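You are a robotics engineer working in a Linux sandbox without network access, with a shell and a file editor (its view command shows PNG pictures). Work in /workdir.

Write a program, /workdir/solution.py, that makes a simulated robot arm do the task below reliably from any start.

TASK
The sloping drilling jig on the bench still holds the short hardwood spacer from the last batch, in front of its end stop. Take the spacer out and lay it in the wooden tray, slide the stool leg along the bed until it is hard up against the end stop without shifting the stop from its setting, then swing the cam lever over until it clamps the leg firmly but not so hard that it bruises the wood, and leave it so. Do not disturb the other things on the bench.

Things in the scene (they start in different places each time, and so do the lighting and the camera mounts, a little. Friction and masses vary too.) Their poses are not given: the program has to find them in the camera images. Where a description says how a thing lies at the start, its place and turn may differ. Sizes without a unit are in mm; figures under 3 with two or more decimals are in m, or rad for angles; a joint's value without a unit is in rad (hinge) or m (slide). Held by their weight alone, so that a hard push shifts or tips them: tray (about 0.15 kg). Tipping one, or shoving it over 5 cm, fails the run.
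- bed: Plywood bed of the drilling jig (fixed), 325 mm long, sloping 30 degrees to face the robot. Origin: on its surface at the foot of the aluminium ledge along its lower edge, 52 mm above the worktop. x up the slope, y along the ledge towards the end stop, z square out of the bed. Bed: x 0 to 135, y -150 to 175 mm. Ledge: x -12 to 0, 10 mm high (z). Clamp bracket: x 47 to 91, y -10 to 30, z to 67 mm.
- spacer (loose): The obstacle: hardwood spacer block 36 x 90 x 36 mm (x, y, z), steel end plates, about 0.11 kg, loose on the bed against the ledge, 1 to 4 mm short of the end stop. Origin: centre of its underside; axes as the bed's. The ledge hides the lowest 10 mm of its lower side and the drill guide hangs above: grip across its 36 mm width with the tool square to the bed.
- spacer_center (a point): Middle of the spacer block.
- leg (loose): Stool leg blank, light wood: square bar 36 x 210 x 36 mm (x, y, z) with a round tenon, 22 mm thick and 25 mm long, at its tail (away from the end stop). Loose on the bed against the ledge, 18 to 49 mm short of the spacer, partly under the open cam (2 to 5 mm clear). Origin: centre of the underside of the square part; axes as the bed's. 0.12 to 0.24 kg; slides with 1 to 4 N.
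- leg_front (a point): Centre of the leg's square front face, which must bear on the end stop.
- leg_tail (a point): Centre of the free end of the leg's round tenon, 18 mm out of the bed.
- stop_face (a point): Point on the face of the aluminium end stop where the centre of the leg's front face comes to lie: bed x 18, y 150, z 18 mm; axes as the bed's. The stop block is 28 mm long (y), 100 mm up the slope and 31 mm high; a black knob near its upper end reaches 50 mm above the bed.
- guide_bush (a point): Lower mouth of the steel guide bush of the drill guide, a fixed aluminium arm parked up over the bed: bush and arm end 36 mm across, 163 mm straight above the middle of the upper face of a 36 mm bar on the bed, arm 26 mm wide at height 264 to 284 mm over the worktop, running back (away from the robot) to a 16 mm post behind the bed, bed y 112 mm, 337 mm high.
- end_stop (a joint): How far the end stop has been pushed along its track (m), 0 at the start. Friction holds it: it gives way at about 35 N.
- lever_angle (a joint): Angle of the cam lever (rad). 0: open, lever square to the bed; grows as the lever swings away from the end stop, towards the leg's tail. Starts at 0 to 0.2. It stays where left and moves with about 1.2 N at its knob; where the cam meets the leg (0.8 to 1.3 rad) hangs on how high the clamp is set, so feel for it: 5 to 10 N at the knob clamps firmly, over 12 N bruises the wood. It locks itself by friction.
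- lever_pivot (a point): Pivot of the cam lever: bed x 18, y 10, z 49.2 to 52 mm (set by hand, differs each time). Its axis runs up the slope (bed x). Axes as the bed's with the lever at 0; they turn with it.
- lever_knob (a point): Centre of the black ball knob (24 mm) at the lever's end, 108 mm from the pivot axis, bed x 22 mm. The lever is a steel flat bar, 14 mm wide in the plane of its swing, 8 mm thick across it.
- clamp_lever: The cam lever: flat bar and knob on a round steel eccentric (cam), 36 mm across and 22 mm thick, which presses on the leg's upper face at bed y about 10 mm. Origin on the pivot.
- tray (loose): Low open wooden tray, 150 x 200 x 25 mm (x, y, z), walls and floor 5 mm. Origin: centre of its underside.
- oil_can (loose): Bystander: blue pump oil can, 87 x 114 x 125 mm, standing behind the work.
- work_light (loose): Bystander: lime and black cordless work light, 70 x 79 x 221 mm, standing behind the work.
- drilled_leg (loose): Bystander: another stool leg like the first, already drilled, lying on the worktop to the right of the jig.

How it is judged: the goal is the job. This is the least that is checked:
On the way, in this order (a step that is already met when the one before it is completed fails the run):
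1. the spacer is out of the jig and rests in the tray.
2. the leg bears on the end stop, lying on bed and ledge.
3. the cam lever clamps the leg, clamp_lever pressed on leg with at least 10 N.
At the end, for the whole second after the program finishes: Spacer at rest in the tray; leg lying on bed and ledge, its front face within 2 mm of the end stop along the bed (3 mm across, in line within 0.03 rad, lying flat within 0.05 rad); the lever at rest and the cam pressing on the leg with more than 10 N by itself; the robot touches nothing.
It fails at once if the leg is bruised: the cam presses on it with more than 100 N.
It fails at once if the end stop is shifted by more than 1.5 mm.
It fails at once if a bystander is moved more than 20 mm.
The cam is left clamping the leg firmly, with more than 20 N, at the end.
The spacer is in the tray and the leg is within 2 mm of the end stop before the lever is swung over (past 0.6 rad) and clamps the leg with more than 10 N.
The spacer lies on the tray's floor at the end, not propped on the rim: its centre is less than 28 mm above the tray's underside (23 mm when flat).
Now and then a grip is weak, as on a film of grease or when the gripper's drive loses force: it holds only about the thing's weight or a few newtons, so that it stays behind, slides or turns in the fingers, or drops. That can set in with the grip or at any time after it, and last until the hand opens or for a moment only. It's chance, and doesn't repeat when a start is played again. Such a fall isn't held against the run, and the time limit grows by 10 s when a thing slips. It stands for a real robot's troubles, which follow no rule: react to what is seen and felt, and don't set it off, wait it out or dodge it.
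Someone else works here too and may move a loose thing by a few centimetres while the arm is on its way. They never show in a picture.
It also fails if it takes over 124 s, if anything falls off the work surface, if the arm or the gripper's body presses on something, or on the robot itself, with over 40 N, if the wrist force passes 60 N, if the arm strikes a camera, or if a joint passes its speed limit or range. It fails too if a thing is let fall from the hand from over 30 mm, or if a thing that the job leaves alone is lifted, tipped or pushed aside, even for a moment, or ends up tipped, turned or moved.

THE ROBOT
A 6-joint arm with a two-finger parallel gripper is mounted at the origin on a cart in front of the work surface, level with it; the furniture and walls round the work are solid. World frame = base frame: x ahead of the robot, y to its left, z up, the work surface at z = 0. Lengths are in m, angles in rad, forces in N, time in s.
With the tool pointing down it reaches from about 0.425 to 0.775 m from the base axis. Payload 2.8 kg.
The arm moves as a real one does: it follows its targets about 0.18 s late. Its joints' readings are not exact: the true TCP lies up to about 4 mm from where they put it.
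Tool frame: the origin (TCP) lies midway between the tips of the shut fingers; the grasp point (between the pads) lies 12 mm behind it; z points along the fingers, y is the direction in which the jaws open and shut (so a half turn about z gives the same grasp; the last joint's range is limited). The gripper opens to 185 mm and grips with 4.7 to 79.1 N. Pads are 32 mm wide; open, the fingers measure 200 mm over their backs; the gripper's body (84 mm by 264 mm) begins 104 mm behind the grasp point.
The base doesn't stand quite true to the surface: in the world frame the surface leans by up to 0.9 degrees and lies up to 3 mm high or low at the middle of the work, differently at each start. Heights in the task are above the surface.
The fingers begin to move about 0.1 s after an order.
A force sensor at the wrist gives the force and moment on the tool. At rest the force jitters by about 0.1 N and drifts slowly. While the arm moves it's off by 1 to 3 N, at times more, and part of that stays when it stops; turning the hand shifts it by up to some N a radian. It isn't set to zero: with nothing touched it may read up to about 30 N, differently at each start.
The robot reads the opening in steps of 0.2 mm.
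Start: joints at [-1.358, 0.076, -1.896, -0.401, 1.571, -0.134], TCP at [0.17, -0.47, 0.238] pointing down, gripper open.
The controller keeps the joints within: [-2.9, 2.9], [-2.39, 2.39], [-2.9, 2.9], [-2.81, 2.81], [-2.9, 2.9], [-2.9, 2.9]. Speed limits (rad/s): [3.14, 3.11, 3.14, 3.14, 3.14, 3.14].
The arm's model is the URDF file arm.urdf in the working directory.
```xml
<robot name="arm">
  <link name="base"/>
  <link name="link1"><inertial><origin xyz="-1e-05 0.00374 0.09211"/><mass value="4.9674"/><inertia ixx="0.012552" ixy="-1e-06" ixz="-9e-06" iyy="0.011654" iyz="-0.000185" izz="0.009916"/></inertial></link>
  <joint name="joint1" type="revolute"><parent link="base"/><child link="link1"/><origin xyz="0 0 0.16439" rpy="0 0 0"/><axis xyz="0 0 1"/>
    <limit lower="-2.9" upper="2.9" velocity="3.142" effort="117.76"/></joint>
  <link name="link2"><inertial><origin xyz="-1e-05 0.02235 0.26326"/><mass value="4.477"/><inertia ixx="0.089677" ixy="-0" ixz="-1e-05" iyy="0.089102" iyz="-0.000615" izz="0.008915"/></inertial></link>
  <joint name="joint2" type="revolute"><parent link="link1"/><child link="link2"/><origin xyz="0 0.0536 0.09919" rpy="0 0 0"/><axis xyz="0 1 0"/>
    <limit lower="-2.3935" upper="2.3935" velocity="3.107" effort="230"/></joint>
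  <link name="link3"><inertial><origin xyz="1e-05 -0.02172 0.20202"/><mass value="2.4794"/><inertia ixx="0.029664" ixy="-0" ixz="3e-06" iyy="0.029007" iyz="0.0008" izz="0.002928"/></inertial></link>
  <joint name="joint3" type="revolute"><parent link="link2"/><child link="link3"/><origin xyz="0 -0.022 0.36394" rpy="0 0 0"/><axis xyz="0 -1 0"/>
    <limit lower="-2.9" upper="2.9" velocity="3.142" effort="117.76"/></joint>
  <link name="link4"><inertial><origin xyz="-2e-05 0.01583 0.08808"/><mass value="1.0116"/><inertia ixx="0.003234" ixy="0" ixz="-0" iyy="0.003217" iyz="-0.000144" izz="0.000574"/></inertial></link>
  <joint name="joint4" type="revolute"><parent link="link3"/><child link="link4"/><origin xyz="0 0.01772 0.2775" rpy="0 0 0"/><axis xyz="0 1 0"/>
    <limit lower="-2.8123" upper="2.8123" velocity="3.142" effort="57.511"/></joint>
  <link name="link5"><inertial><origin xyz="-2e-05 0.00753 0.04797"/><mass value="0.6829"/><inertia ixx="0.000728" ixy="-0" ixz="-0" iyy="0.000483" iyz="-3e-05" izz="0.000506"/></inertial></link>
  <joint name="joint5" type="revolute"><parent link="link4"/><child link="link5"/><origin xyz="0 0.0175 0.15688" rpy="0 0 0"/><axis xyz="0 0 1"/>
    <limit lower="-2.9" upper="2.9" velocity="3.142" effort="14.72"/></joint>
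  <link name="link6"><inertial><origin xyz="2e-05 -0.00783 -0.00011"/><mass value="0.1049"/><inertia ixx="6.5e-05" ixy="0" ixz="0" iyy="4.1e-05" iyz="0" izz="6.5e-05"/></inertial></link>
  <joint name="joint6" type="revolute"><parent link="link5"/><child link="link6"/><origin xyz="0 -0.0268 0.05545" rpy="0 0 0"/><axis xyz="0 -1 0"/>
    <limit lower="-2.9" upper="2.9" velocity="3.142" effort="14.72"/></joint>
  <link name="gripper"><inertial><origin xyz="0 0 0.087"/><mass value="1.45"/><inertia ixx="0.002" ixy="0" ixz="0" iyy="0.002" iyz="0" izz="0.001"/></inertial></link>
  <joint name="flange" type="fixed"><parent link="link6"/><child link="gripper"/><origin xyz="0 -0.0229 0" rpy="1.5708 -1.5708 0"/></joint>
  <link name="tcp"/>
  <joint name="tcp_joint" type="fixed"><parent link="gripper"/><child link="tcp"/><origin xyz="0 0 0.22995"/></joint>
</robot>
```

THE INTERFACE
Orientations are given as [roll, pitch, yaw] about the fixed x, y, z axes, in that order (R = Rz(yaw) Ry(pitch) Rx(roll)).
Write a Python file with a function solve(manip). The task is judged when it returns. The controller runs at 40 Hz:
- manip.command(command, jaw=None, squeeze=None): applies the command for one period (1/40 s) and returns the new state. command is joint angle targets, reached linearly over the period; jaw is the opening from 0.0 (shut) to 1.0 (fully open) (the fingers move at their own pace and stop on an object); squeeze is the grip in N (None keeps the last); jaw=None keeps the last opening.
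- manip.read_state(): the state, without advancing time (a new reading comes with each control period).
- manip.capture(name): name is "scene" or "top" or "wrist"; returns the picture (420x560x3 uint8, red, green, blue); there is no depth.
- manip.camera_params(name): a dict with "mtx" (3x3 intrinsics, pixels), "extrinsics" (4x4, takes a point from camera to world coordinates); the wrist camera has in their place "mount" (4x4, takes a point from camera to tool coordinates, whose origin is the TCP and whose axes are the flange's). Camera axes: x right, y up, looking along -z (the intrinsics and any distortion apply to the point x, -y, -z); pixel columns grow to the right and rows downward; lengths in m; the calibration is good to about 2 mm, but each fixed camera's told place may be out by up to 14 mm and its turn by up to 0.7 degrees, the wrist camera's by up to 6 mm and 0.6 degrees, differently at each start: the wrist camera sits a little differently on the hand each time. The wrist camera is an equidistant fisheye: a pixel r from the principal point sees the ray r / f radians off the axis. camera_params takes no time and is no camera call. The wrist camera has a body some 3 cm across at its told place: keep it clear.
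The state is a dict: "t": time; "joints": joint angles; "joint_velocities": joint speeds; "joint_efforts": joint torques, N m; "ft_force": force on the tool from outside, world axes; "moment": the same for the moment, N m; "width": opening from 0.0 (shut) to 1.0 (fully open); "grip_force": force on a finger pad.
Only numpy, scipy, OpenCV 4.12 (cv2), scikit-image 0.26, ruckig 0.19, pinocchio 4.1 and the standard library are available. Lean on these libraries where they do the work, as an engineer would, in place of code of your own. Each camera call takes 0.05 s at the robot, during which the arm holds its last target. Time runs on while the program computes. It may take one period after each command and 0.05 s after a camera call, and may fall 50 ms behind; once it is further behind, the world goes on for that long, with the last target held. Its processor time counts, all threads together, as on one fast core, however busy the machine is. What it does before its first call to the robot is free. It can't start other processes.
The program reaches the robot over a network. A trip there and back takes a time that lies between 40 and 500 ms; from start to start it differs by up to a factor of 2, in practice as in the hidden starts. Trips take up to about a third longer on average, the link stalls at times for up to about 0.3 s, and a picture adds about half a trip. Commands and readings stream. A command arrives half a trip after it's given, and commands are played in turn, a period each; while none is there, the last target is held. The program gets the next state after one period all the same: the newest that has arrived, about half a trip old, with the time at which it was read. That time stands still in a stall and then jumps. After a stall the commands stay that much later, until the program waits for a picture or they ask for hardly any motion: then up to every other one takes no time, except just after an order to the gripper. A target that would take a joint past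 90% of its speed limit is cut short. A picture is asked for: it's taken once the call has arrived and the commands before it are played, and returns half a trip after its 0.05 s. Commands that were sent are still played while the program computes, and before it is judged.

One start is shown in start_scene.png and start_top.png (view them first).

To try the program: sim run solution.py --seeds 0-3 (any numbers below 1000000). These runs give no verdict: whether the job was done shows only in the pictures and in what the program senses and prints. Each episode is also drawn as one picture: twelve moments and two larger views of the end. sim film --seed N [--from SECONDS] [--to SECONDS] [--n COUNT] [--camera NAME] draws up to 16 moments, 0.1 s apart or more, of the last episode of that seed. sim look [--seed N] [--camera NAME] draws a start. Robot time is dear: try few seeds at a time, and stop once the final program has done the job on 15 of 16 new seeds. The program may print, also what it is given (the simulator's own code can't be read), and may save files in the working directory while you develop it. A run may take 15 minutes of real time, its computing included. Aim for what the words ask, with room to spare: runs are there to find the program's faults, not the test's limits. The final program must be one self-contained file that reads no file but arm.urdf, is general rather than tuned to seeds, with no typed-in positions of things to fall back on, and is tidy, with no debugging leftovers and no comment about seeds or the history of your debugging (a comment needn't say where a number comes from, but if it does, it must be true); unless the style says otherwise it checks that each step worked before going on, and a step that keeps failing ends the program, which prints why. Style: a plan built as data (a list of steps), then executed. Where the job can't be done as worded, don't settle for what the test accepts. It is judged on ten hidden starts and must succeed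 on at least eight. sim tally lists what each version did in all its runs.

View /workdir/start_scene.png

View /workdir/start_top.png

```bash
cd /workdir; ls -la; cat arm.urdf; sim --help; sim run --help; sim look --help; sim film --help; nproc; python -V
```

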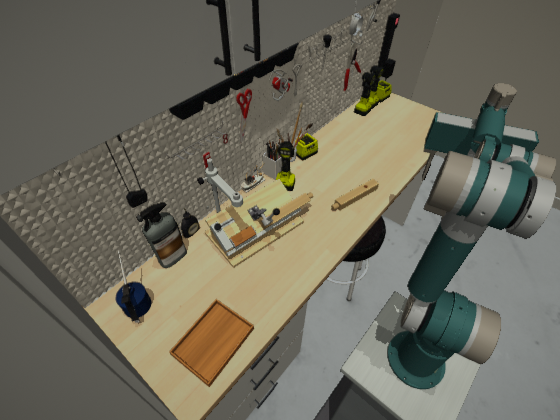

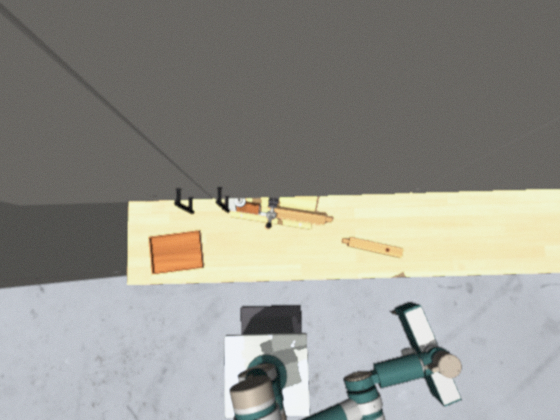

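```text
total 656
drwxr-xr-x  3 agent agent   4096 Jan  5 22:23 .
drwxr-xr-x 23 root  root    4096 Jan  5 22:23 ..
-rw-r--r--  1 agent agent   3038 Jan  1  1970 arm.urdf
drwxr-xr-x  2 agent agent   4096 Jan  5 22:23 pics
-rw-r--r--  1 agent agent 308383 Jan  1  1970 start_scene.png
-rw-r--r--  1 agent agent 340131 Jan  1  1970 start_top.png
<robot name="arm">
  <link name="base"/>
  <link name="link1"><inertial><origin xyz="-1e-05 0.00374 0.09211"/><mass value="4.9674"/><inertia ixx="0.012552" ixy="-1e-06" ixz="-9e-06" iyy="0.011654" iyz="-0.000185" izz="0.009916"/></inertial></link>
  <joint name="joint1" type="revolute"><parent link="base"/><child link="link1"/><origin xyz="0 0 0.16439" rpy="0 0 0"/><axis xyz="0 0 1"/>
    <limit lower="-2.9" upper="2.9" velocity="3.142" effort="117.76"/></joint>
  <link name="link2"><inertial><origin xyz="-1e-05 0.02235 0.26326"/><mass value="4.477"/><inertia ixx="0.089677" ixy="-0" ixz="-1e-05" iyy="0.089102" iyz="-0.000615" izz="0.008915"/></inertial></link>
  <joint name="joint2" type="revolute"><parent link="link1"/><child link="link2"/><origin xyz="0 0.0536 0.09919" rpy="0 0 0"/><axis xyz="0 1 0"/>
    <limit lower="-2.3935" upper="2.3935" velocity="3.107" effort="230"/></joint>
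  <link name="link3"><inertial><origin xyz="1e-05 -0.02172 0.20202"/><mass value="2.4794"/><inertia ixx="0.029664" ixy="-0" ixz="3e-06" iyy="0.029007" iyz="0.0008" izz="0.002928"/></inertial></link>
  <joint name="joint3" type="revolute"><parent link="link2"/><child link="link3"/><origin xyz="0 -0.022 0.36394" rpy="0 0 0"/><axis xyz="0 -1 0"/>
    <limit lower="-2.9" upper="2.9" velocity="3.142" effort="117.76"/></joint>
  <link name="link4"><inertial><origin xyz="-2e-05 0.01583 0.08808"/><mass value="1.0116"/><inertia ixx="0.003234" ixy="0" ixz="-0" iyy="0.003217" iyz="-0.000144" izz="0.000574"/></inertial></link>
  <joint name="joint4" type="revolute"><parent link="link3"/><child link="link4"/><origin xyz="0 0.01772 0.2775" rpy="0 0 0"/><axis xyz="0 1 0"/>
    <limit lower="-2.8123" upper="2.8123" velocity="3.142" effort="57.511"/></joint>
  <link name="link5"><inertial><origin xyz="-2e-05 0.00753 0.04797"/><mass value="0.6829"/><inertia ixx="0.000728" ixy="-0" ixz="-0" iyy="0.000483" iyz="-3e-05" izz="0.000506"/></inertial></link>
  <joint name="joint5" type="revolute"><parent link="link4"/><child link="link5"/><origin xyz="0 0.0175 0.15688" rpy="0 0 0"/><axis xyz="0 0 1"/>
    <limit lower="-2.9" upper="2.9" velocity="3.142" effort="14.72"/></joint>
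  <link name="link6"><inertial><origin xyz="2e-05 -0.00783 -0.00011"/><mass value="0.1049"/><inertia ixx="6.5e-05" ixy="0" ixz="0" iyy="4.1e-05" iyz="0" izz="6.5e-05"/></inertial></link>
  <joint name="joint6" type="revolute"><parent link="link5"/><child link="link6"/><origin xyz="0 -0.0268 0.05545" rpy="0 0 0"/><axis xyz="0 -1 0"/>
    <limit lower="-2.9" upper="2.9" velocity="3.142" effort="14.72"/></joint>
  <link name="gripper"><inertial><origin xyz="0 0 0.087"/><mass value="1.45"/><inertia ixx="0.002" ixy="0" ixz="0" iyy="0.002" iyz="0" izz="0.001"/></inertial></link>
  <joint name="flange" type="fixed"><parent link="link6"/><child link="gripper"/><origin xyz="0 -0.0229 0" rpy="1.5708 -1.5708 0"/></joint>
  <link name="tcp"/>
  <joint name="tcp_joint" type="fixed"><parent link="gripper"/><child link="tcp"/><origin xyz="0 0 0.22995"/></joint>
</robot>usage: sim [-h] {run,look,film,tally} ...

positional arguments:
  {run,look,film,tally}

options:
  -h, --help            show this help message and exit
usage: sim run [-h] [--seeds SEEDS] [--film] program

positional arguments:
  program

options:
  -h, --help     show this help message and exit
  --seeds SEEDS
  --film
usage: sim look [-h] [--seed SEED] [--camera CAMERA]

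options:
  -h, --help       show this help message and exit
  --seed SEED
  --camera CAMERA
usage: sim film [-h] [--seed SEED] [--from START] [--to STOP] [--n N]
                [--camera CAMERA]

options:
  -h, --help       show this help message and exit
  --seed SEED
  --from START
  --to STOP
  --n N
  --camera CAMERA
4
Python 3.13.15
```

```bash
cd /workdir; for s in 0 1 2 3 4 5; do for c in scene top wrist; do sim look --seed $s --camera $c; done; done; ls pics; sim tally; python -c "import mujoco" ; python -c "import matplotlib; print('mpl')"; pip list 2>/dev/null
```

```text
picture: /workdir/pics/look_1.png
picture: /workdir/pics/look_2.png
picture: /workdir/pics/look_3.png
picture: /workdir/pics/look_4.png
picture: /workdir/pics/look_5.png
picture: /workdir/pics/look_6.png
picture: /workdir/pics/look_7.png
picture: /workdir/pics/look_8.png
picture: /workdir/pics/look_9.png
picture: /workdir/pics/look_10.png
picture: /workdir/pics/look_11.png
picture: /workdir/pics/look_12.png
picture: /workdir/pics/look_13.png
picture: /workdir/pics/look_14.png
picture: /workdir/pics/look_15.png
picture: /workdir/pics/look_16.png
picture: /workdir/pics/look_17.png
picture: /workdir/pics/look_18.png
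look_1.png
look_10.png
look_11.png
look_12.png
look_13.png
look_14.png
look_15.png
look_16.png
look_17.png
look_18.png
look_2.png
look_3.png
look_4.png
look_5.png
look_6.png
look_7.png
look_8.png
look_9.png
no runs yet
Traceback (most recent call last):
  File "<string>", line 1, in <module>
    import matplotlib; print('mpl')
    ^^^^^^^^^^^^^^^^^
ModuleNotFoundError: No module named 'matplotlib'
```

```bash
cd /workdir; mkdir -p dev; python -c "
import cv2,numpy as np
for k,n in enumerate(['scene','top','wrist']):
    ims=[cv2.imread(f'pics/look_{1+k+3*i}.png') for i in range(6)]
    print(ims[0].shape)
    cv2.imwrite(f'dev/m_{n}.png',np.vstack([np.hstack(ims[:3]),np.hstack(ims[3:])]))
"
```

View /workdir/dev/m_scene.png

View /workdir/dev/m_top.png

View /workdir/dev/m_wrist.png

```text
(420, 560, 3)
(420, 560, 3)
(420, 560, 3)
```

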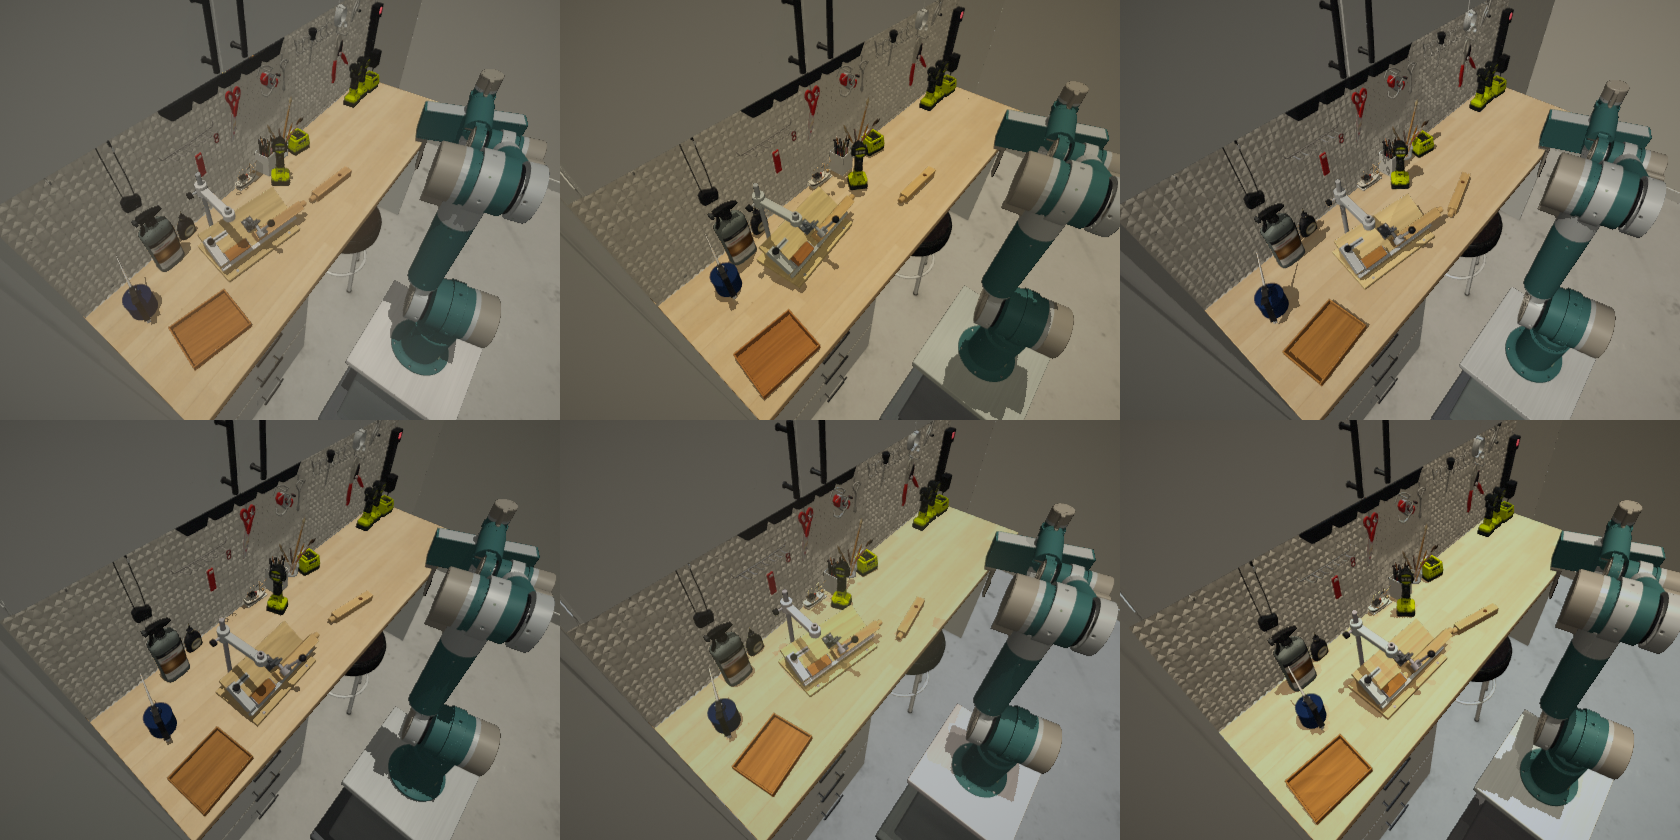

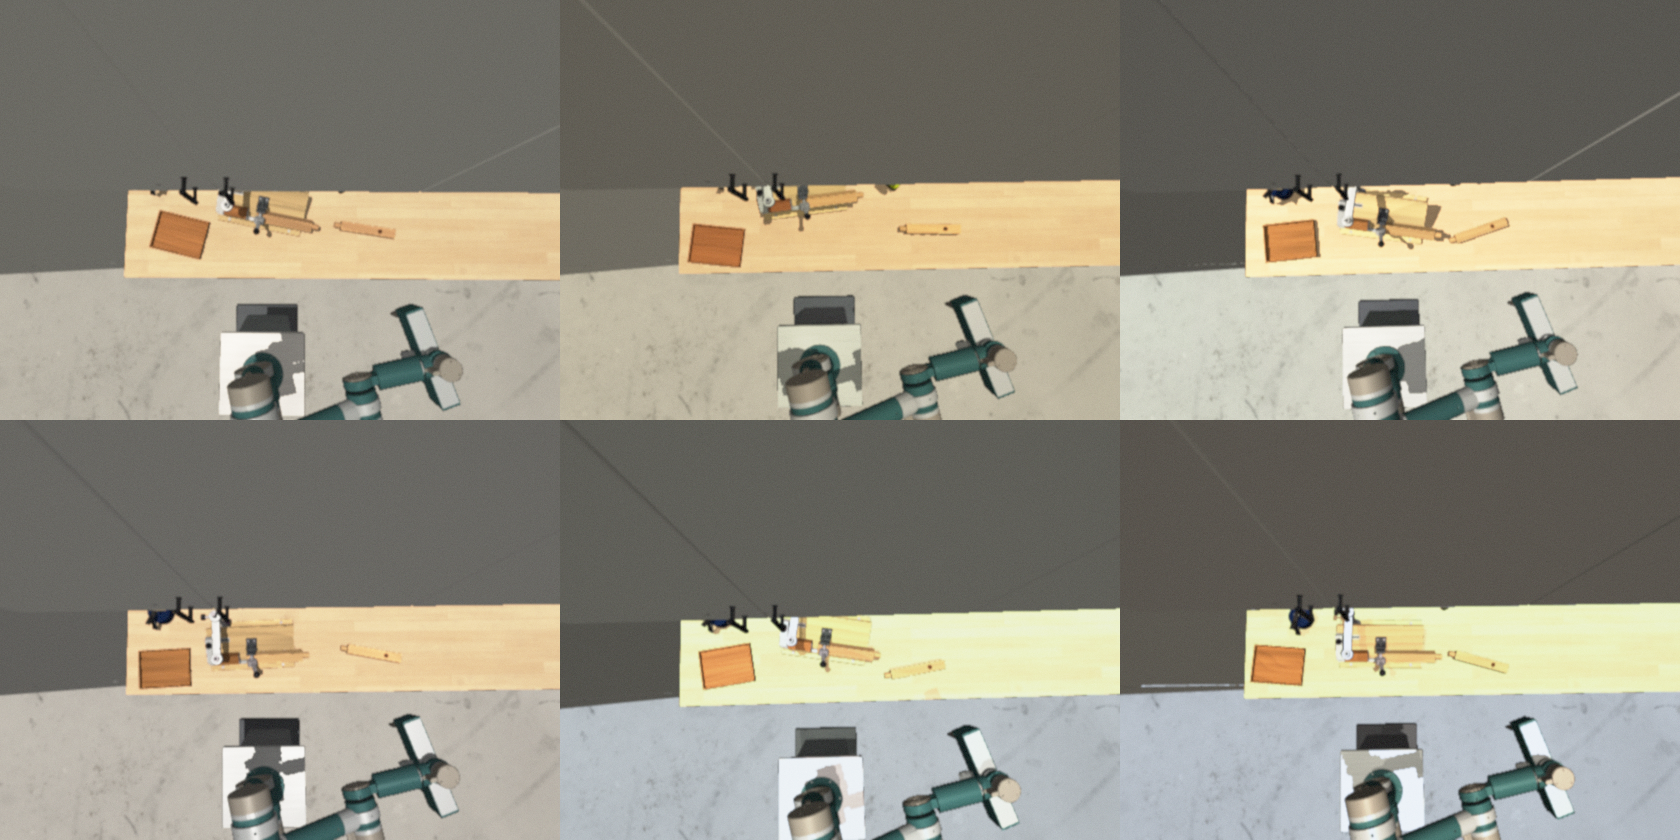

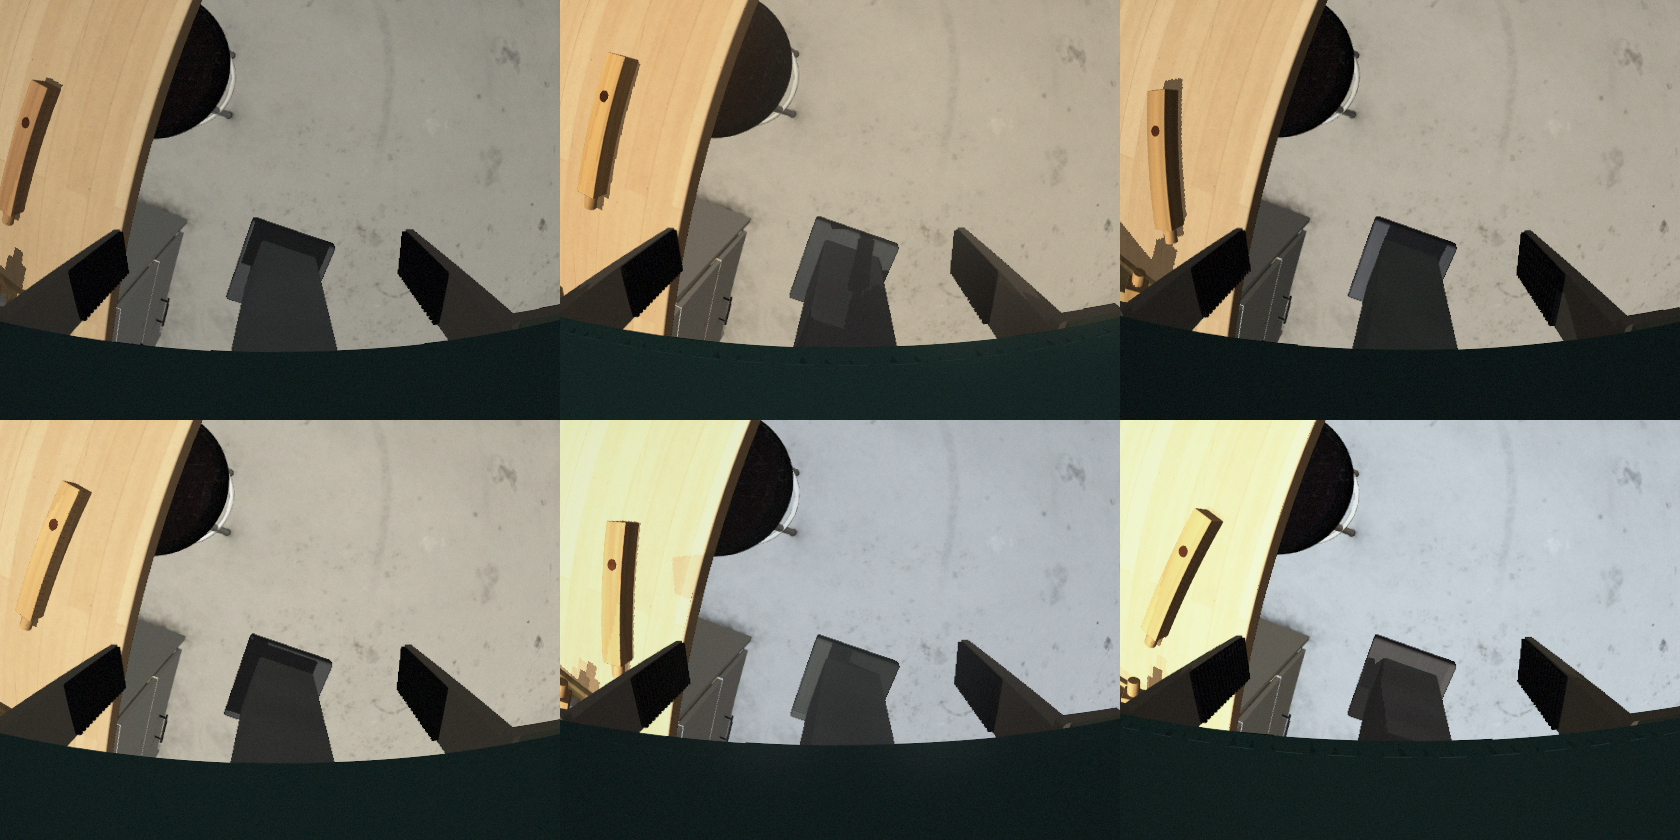

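```bash
cd /workdir; cat > dev/p0.py <<'E'
import numpy as np, pickle, time
def solve(m):
    np.set_printoptions(precision=4,suppress=True)
    d={}
    for n in ['scene','top','wrist']:
        p=m.camera_params(n); print(n,p)
        t=m.read_state()['t']; d[n]=(m.capture(n),p); print(t,m.read_state()['t'])
    s=m.read_state(); print(s)
    q=np.array(s['joints'])
    for i in range(30):
        s=m.command(q,jaw=0.3); print(round(s['t'],3),round(s['width'],4),s['ft_force'])
    pickle.dump(d,open('dev/p0.pkl','wb'))
E
sim run dev/p0.py --seeds 0; ls dev pics
```

```text
seed 0: ran (3.4 s)
  peaks (forces smoothed over 0.04 s; joint_speed as a share of its limit): {'wrist_N': 0.14, 'joint_speed': 0.0}
  printed:
    scene {'mtx': array([[348.5967,   0.    , 278.5978],
           [  0.    , 348.5967, 204.7141],
           [  0.    ,   0.    ,   1.    ]]), 'extrinsics': array([[-0.7992,  0.4474, -0.4014,  0.0895],
           [-0.6006, -0.6192,  0.5058,  0.5044],
           [-0.0222,  0.6454,  0.7636,  1.0524],
           [ 0.    ,  0.    ,  0.    ,  1.    ]])}
    0.0 0.2667
    top {'mtx': array([[396.6924,   0.    , 276.5868],
           [  0.    , 396.6924, 212.1202],
           [  0.    ,   0.    ,   1.    ]]), 'extrinsics': array([[-0.003 ,  0.9933, -0.1157,  0.4369],
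           [-1.    , -0.0038, -0.0067, -0.0623],
           [-0.0071,  0.1157,  0.9933,  1.5619],
           [ 0.    ,  0.    ,  0.    ,  1.    ]])}
    0.2667 0.7
    wrist {'mtx': array([[349.6886,   0.    , 285.253 ],
           [  0.    , 349.6886, 205.7737],
           [  0.    ,   0.    ,   1.    ]]), 'mount': array([[ 0.001 ,  0.9691,  0.2468,  0.0805],
           [ 1.    , -0.0013,  0.001 ,  0.0182],
           [ 0.0013,  0.2468, -0.9691, -0.2102],
           [ 0.    ,  0.    ,  0.    ,  1.    ]])}
    0.7 1.0833
    {'t': 1.0833, 'joints': array([-1.358 ,  0.0768, -1.8955, -0.4005,  1.5708, -0.134 ]), 'joint_velocities': array([ 0.0006,  0.0003, -0.001 , -0.0002,  0.0017,  0.0001]), 'joint_efforts': array([ -0.0776, -30.95  ,  24.6509,  -5.4166,   0.001 ,  -0.0065]), 'ft_force': array([  7.5454,  14.8061, -25.0271]), 'moment': array([ 0.4943, -0.0133,  0.1453]), 'grip_force': 0.0, 'width': 1.0001354426265034}
    1.1 1.0001 [  7.5134  14.8631 -25.0299]
    1.117 1.0001 [  7.483   14.9552 -25.0129]
    1.142 1.0001 [  7.5579  14.862  -25.0478]
    1.167 1.0001 [  7.5177  14.9327 -25.089 ]
    1.25 1.0001 [  7.503   14.8468 -25.065 ]
    1.275 1.0001 [  7.5797  14.7987 -24.9744]
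    1.283 1.0001 [  7.6134  14.8074 -25.0119]
    1.308 1.0001 [  7.5337  14.9024 -24.8795]
    1.333 1.0001 [  7.5019  14.9033 -25.0076]
    1.358 1.0001 [  7.4924  14.7892 -25.0515]
    1.392 1.0001 [  7.3658  14.7732 -25.0171]
    1.417 1.0001 [  7.5394  14.8976 -24.9721]
    1.442 1.0001 [  7.4396  14.8351 -25.136 ]
    1.467 0.9959 [  7.5072  14.9247 -24.9447]
    1.467 0.9959 [  7.5072  14.9247 -24.9447]
    1.492 0.9833 [  7.5079  14.8039 -25.0478]
    1.517 0.9657 [  7.469   14.8556 -25.0014]
    1.542 0.9447 [  7.6344  14.8196 -25.0397]
    1.558 0.9296 [  7.4753  14.7843 -25.1045]
    1.583 0.9061 [  7.6536  14.9294 -24.9605]
    1.608 0.8817 [  7.5743  14.889  -24.9511]
    1.633 0.8565 [  7.4692  14.7804 -24.8996]
    1.683 0.8062 [  7.4827  14.9934 -25.0071]
    1.708 0.781 [  7.5843  14.8677 -24.9219]
    1.733 0.7558 [  7.4698  14.8393 -25.0477]
    1.742 0.7474 [  7.502   14.8637 -24.8539]
    1.75 0.739 [  7.7553  14.8495 -25.0968]
    1.775 0.7129 [  7.5474  14.9992 -24.8595]
    1.8 0.6878 [  7.6049  14.8386 -24.9777]
    1.825 0.6626 [  7.5696  14.8267 -24.9038]
seed 0 drawn, picture: /workdir/pics/film_1_0.png
1 run
dev:
m_scene.png
m_top.png
m_wrist.png
p0.pkl
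p0.py

pics:
film_1_0.png
look_1.png
look_10.png
look_11.png
look_12.png
look_13.png
look_14.png
look_15.png
look_16.png
look_17.png
look_18.png
look_2.png
look_3.png
look_4.png
look_5.png
look_6.png
look_7.png
look_8.png
look_9.png
```

```bash
cd /workdir; cat > dev/g0.py <<'E'
import numpy as np,pickle,cv2
np.set_printoptions(precision=4,suppress=True)
d=pickle.load(open('dev/p0.pkl','rb'))
def ray(n,u,v):
    p=d[n][1];K=p['mtx'];T=p['extrinsics']
    r=T[:3,:3]@np.array([(u-K[0,2])/K[0,0],-(v-K[1,2])/K[0,0],-1]);return T[:3,3],r/np.linalg.norm(r)
def onz(n,u,v,z=0):
    o,r=ray(n,u,v);return o+r*(z-o[2])/r[2]
def tri(a,b):
    o,r=ray('scene',*a);p,s=ray('top',*b)
    t=np.linalg.lstsq(np.c_[r,-s],p-o,rcond=None)[0];return o+r*t[0],p+s*t[1]
o,a=ray('top',130,190);_,b=ray('top',550,193);n=np.cross(a,b)
for px in [(0,208),(160,112),(300,30)]:
    p,r=ray('scene',*px);print('cab',p+r*((o-p)@n)/(r@n))
print('handle',tri((217,72),(196,202)),tri((244,55),(234,203)))
print('edge',onz('top',125,277),onz('top',550,280),onz('scene',86,318),onz('scene',385,83))
print('knob',tri((272,222),(256,231)))
print('tray',onz('top',180,235),onz('scene',211,329))
print('light',onz('scene',281,180),'oil',onz('scene',143,310),'spray',onz('scene',170,262))
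cv2.imwrite('dev/a.png',cv2.resize(d['scene'][0][140:320,150:390,::-1],None,fx=5,fy=5,interpolation=cv2.INTER_CUBIC))
cv2.imwrite('dev/b.png',cv2.resize(d['scene'][0][50:200,380:560,::-1],None,fx=5,fy=5,interpolation=cv2.INTER_CUBIC))
import pinocchio as pin
m=pin.buildModelFromUrdf('arm.urdf');D=m.createData()
pin.framesForwardKinematics(m,D,np.array([-1.358, 0.076, -1.896, -0.401, 1.571, -0.134]))
print(D.oMf[m.getFrameId('tcp')])
for j in range(1,7):print(D.oMi[j].translation)
E
python dev/g0.py
```

View /workdir/dev/a.png

View /workdir/pics/film_1_0.png

```text
cab [0.5925 0.4947 0.6874]
cab [0.5899 0.21   0.6834]
cab [ 0.5868 -0.2314  0.6716]
handle (array([0.5415, 0.1016, 0.7266]), array([0.5559, 0.114 , 0.7313])) (array([0.5426, 0.0249, 0.7264]), array([0.5538, 0.0337, 0.729 ]))
edge [0.3664 0.5404 0.    ] [ 0.3505 -1.1083 -0.    ] [0.8534 0.5342 0.    ] [ 0.6952 -1.2439  0.    ]
knob (array([0.513 , 0.0064, 0.1985]), array([0.5305, 0.018 , 0.2004]))
tray [0.5295 0.3296 0.    ] [0.5117 0.325  0.    ]
light [ 0.7163 -0.3075  0.    ] oil [0.729 0.41  0.   ] spray [0.7933 0.2397 0.    ]
  R =
    0.339883    -0.940468  0.000159519
   -0.940468    -0.339883  0.000243342
-0.000174638 -0.000232731           -1
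  p =  0.169988 -0.470072  0.238405

[0.     0.     0.1644]
[0.0524 0.0113 0.2636]
[ 0.0367 -0.0203  0.6265]
[ 0.108  -0.2663  0.5181]
[ 0.1582 -0.4159  0.5181]
[ 0.1699 -0.4701  0.4913]
```

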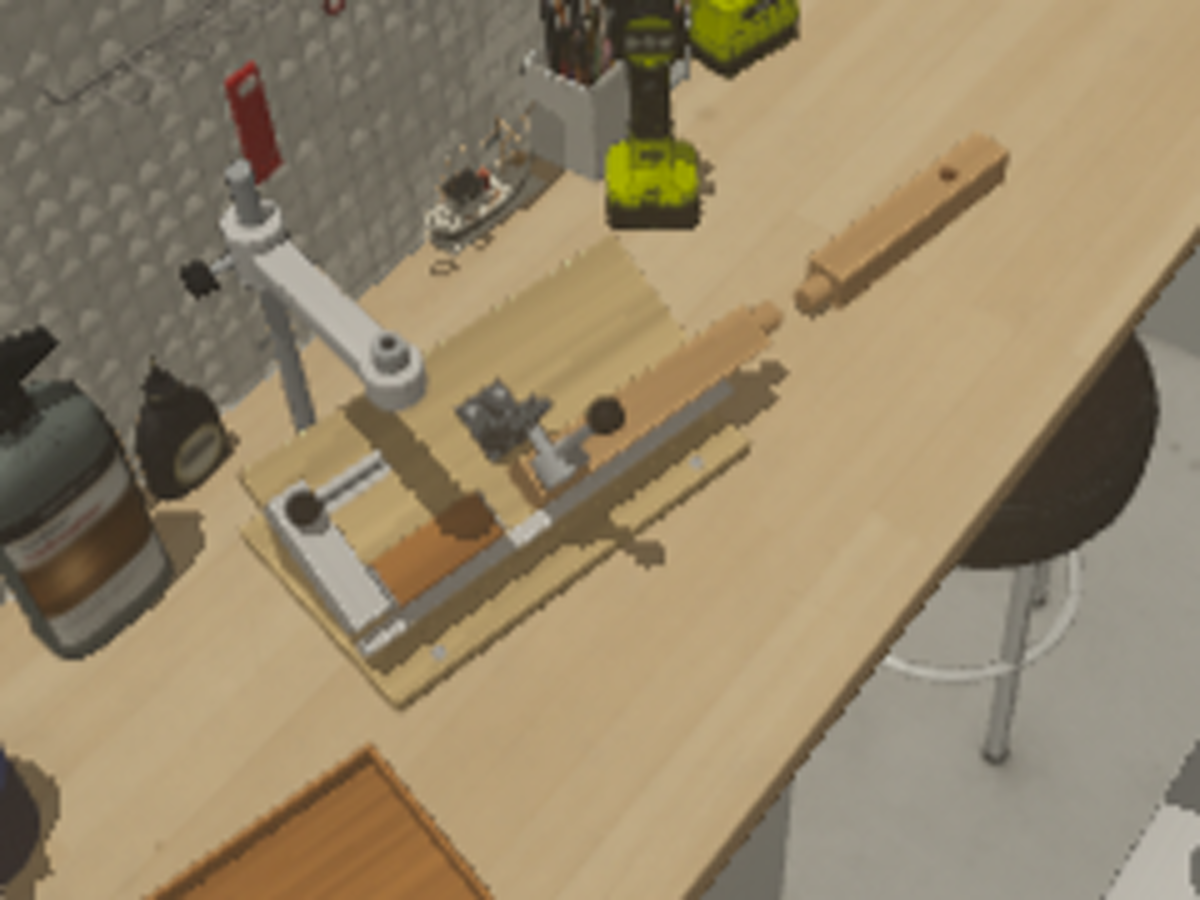

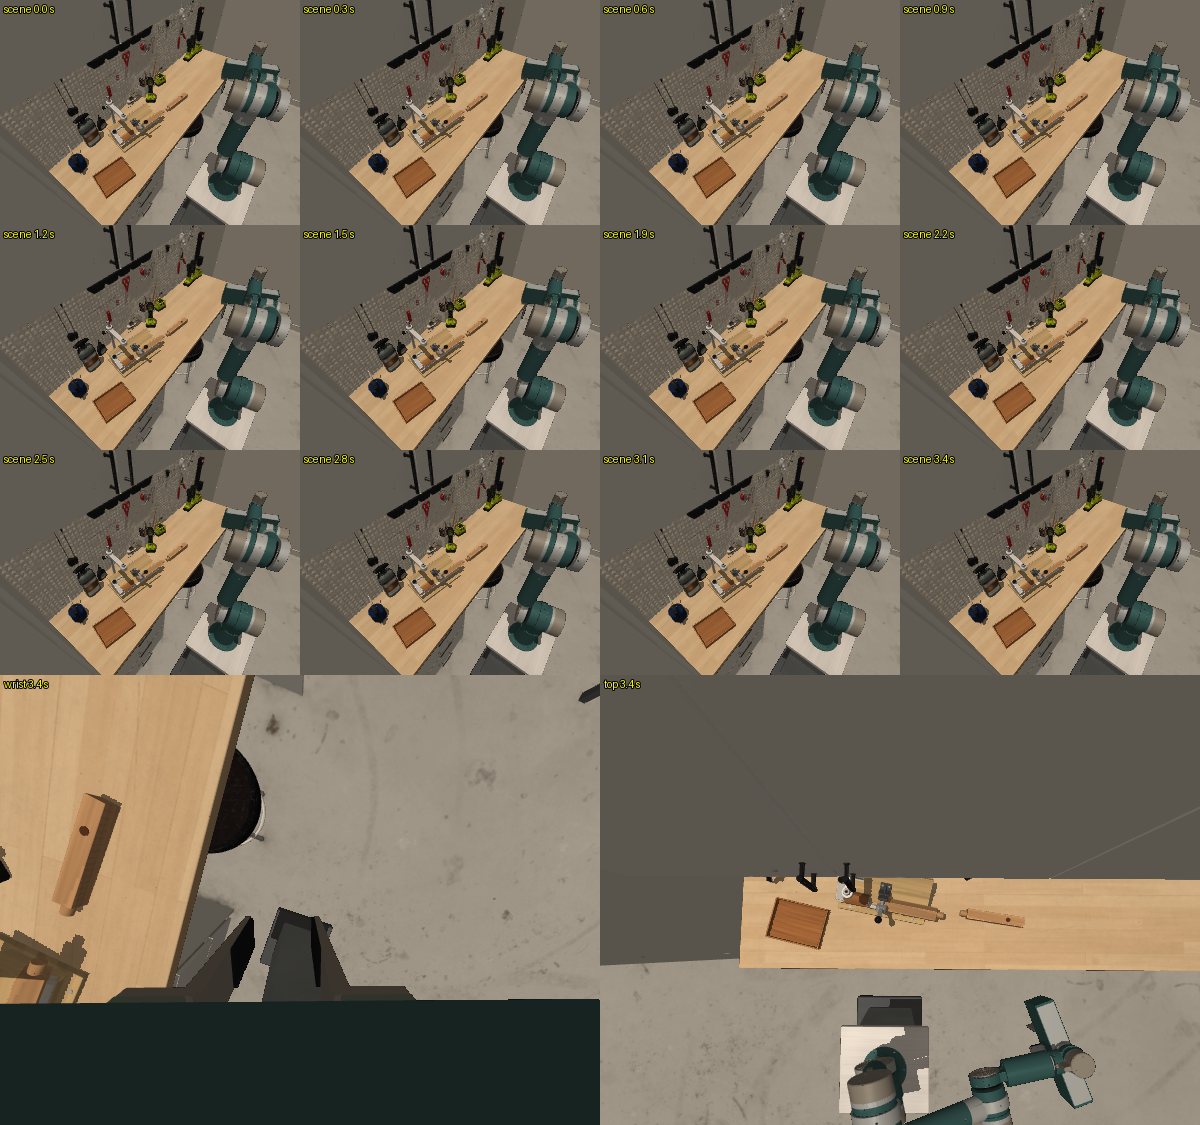

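```bash
cd /workdir; cat > dev/p1.py <<'E'
import numpy as np, pickle, time, os
import pinocchio as pin
from scipy.spatial.transform import Rotation as Rot
M=pin.buildModelFromUrdf('arm.urdf');D=M.createData();F=M.getFrameId('tcp')
def fk(q):
    pin.framesForwardKinematics(M,D,q);return D.oMf[F].homogeneous.copy()
def ik(T,q):
    q=q.copy()
    for i in range(100):
        C=fk(q);e=np.r_[T[:3,3]-C[:3,3],pin.log3(T[:3,:3]@C[:3,:3].T)]
        if np.abs(e).max()<1e-6:return q
        J=pin.computeFrameJacobian(M,D,q,F,pin.LOCAL_WORLD_ALIGNED)
        d=np.linalg.solve(J.T@J+1e-6*np.eye(6),J.T@e);q+=d*min(1,.3/np.abs(d).max())
    raise Exception('ik')
def pose(p,z,x):
    z=np.array(z,float);z/=np.linalg.norm(z);x=np.array(x,float);x-=z*(x@z);x/=np.linalg.norm(x)
    T=np.eye(4);T[:3,:3]=np.c_[x,np.cross(z,x),z];T[:3,3]=p;return T
V=[(pose([.42,0,.24],[.6,0,-.8],[1,0,0]),1),
   (pose([.42,.15,.20],[.5,-.4,-.8],[0,1,0]),.35),
   (pose([.42,-.12,.20],[.5,0,-.866],[0,1,0]),0),
   (pose([.42,.3,.18],[.4,0.2,-.866],[1,0.5,0]),.2),
   (pose([.42,.26,.46],[.65,0,-.3],[-.4,.5,.76]),.35),
   ]
def solve(m):
    np.set_printoptions(precision=4,suppress=True)
    out={'par':{n:m.camera_params(n) for n in ['scene','top','wrist']},'shots':[],'log':[]}
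    def shot(n):
        im=m.capture(n);s=m.read_state();out['shots'].append((n,im,s))
    q=np.array(m.read_state()['joints'])
    for n in ['scene','top','wrist']:shot(n)
    for k,(T,j) in enumerate(V[:4]):
        q1=ik(T,np.array([0,.076,-1.9,-.4,1.57,0]));n=int(max(1.5,np.abs(q1-q).max()*1.6)*40)
        for i in range(n+25):
            u=min(1,(i+1)/n);c=q+(q1-q)*(10*u**3-15*u**4+6*u**5);out['log'].append((c,m.command(c,jaw=j)))
        q=q1;shot('wrist');shot('scene')
    k=0
    while os.path.exists(f'dev/s{k}.pkl'):k+=1
    pickle.dump(out,open(f'dev/s{k}.pkl','wb'));print(k)
if __name__=='__main__':
    q=np.array([-1.358, 0.076, -1.896, -0.401, 1.571, -0.134])
    for T,j in V[:4]:
        q1=ik(T,np.array([0,.076,-1.9,-.4,1.57,0]));print(q1.round(2))
        for u in (.25,.5,.75):print('  ',fk(q+(q1-q)*u)[:3,3].round(3))
        q=q1
E
python dev/p1.py
```

```text
[-0.27  0.25 -2.96 -2.27  1.73 -0.22]
   [ 0.306 -0.412  0.201]
   [ 0.403 -0.296  0.186]
   [ 0.442 -0.149  0.199]
[ 0.57  0.18 -2.57 -1.43  0.94 -0.97]
   [0.425 0.031 0.208]
   [0.426 0.065 0.19 ]
   [0.425 0.104 0.187]
[-0.63  0.14 -2.8  -1.81  1.87 -2.13]
   [0.431 0.075 0.178]
   [0.433 0.007 0.17 ]
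   [ 0.43  -0.056  0.178]
[ 0.5   0.38 -2.54 -1.83  1.55  0.03]
   [ 0.455 -0.028  0.195]
   [0.469 0.076 0.189]
   [0.459 0.188 0.185]
```

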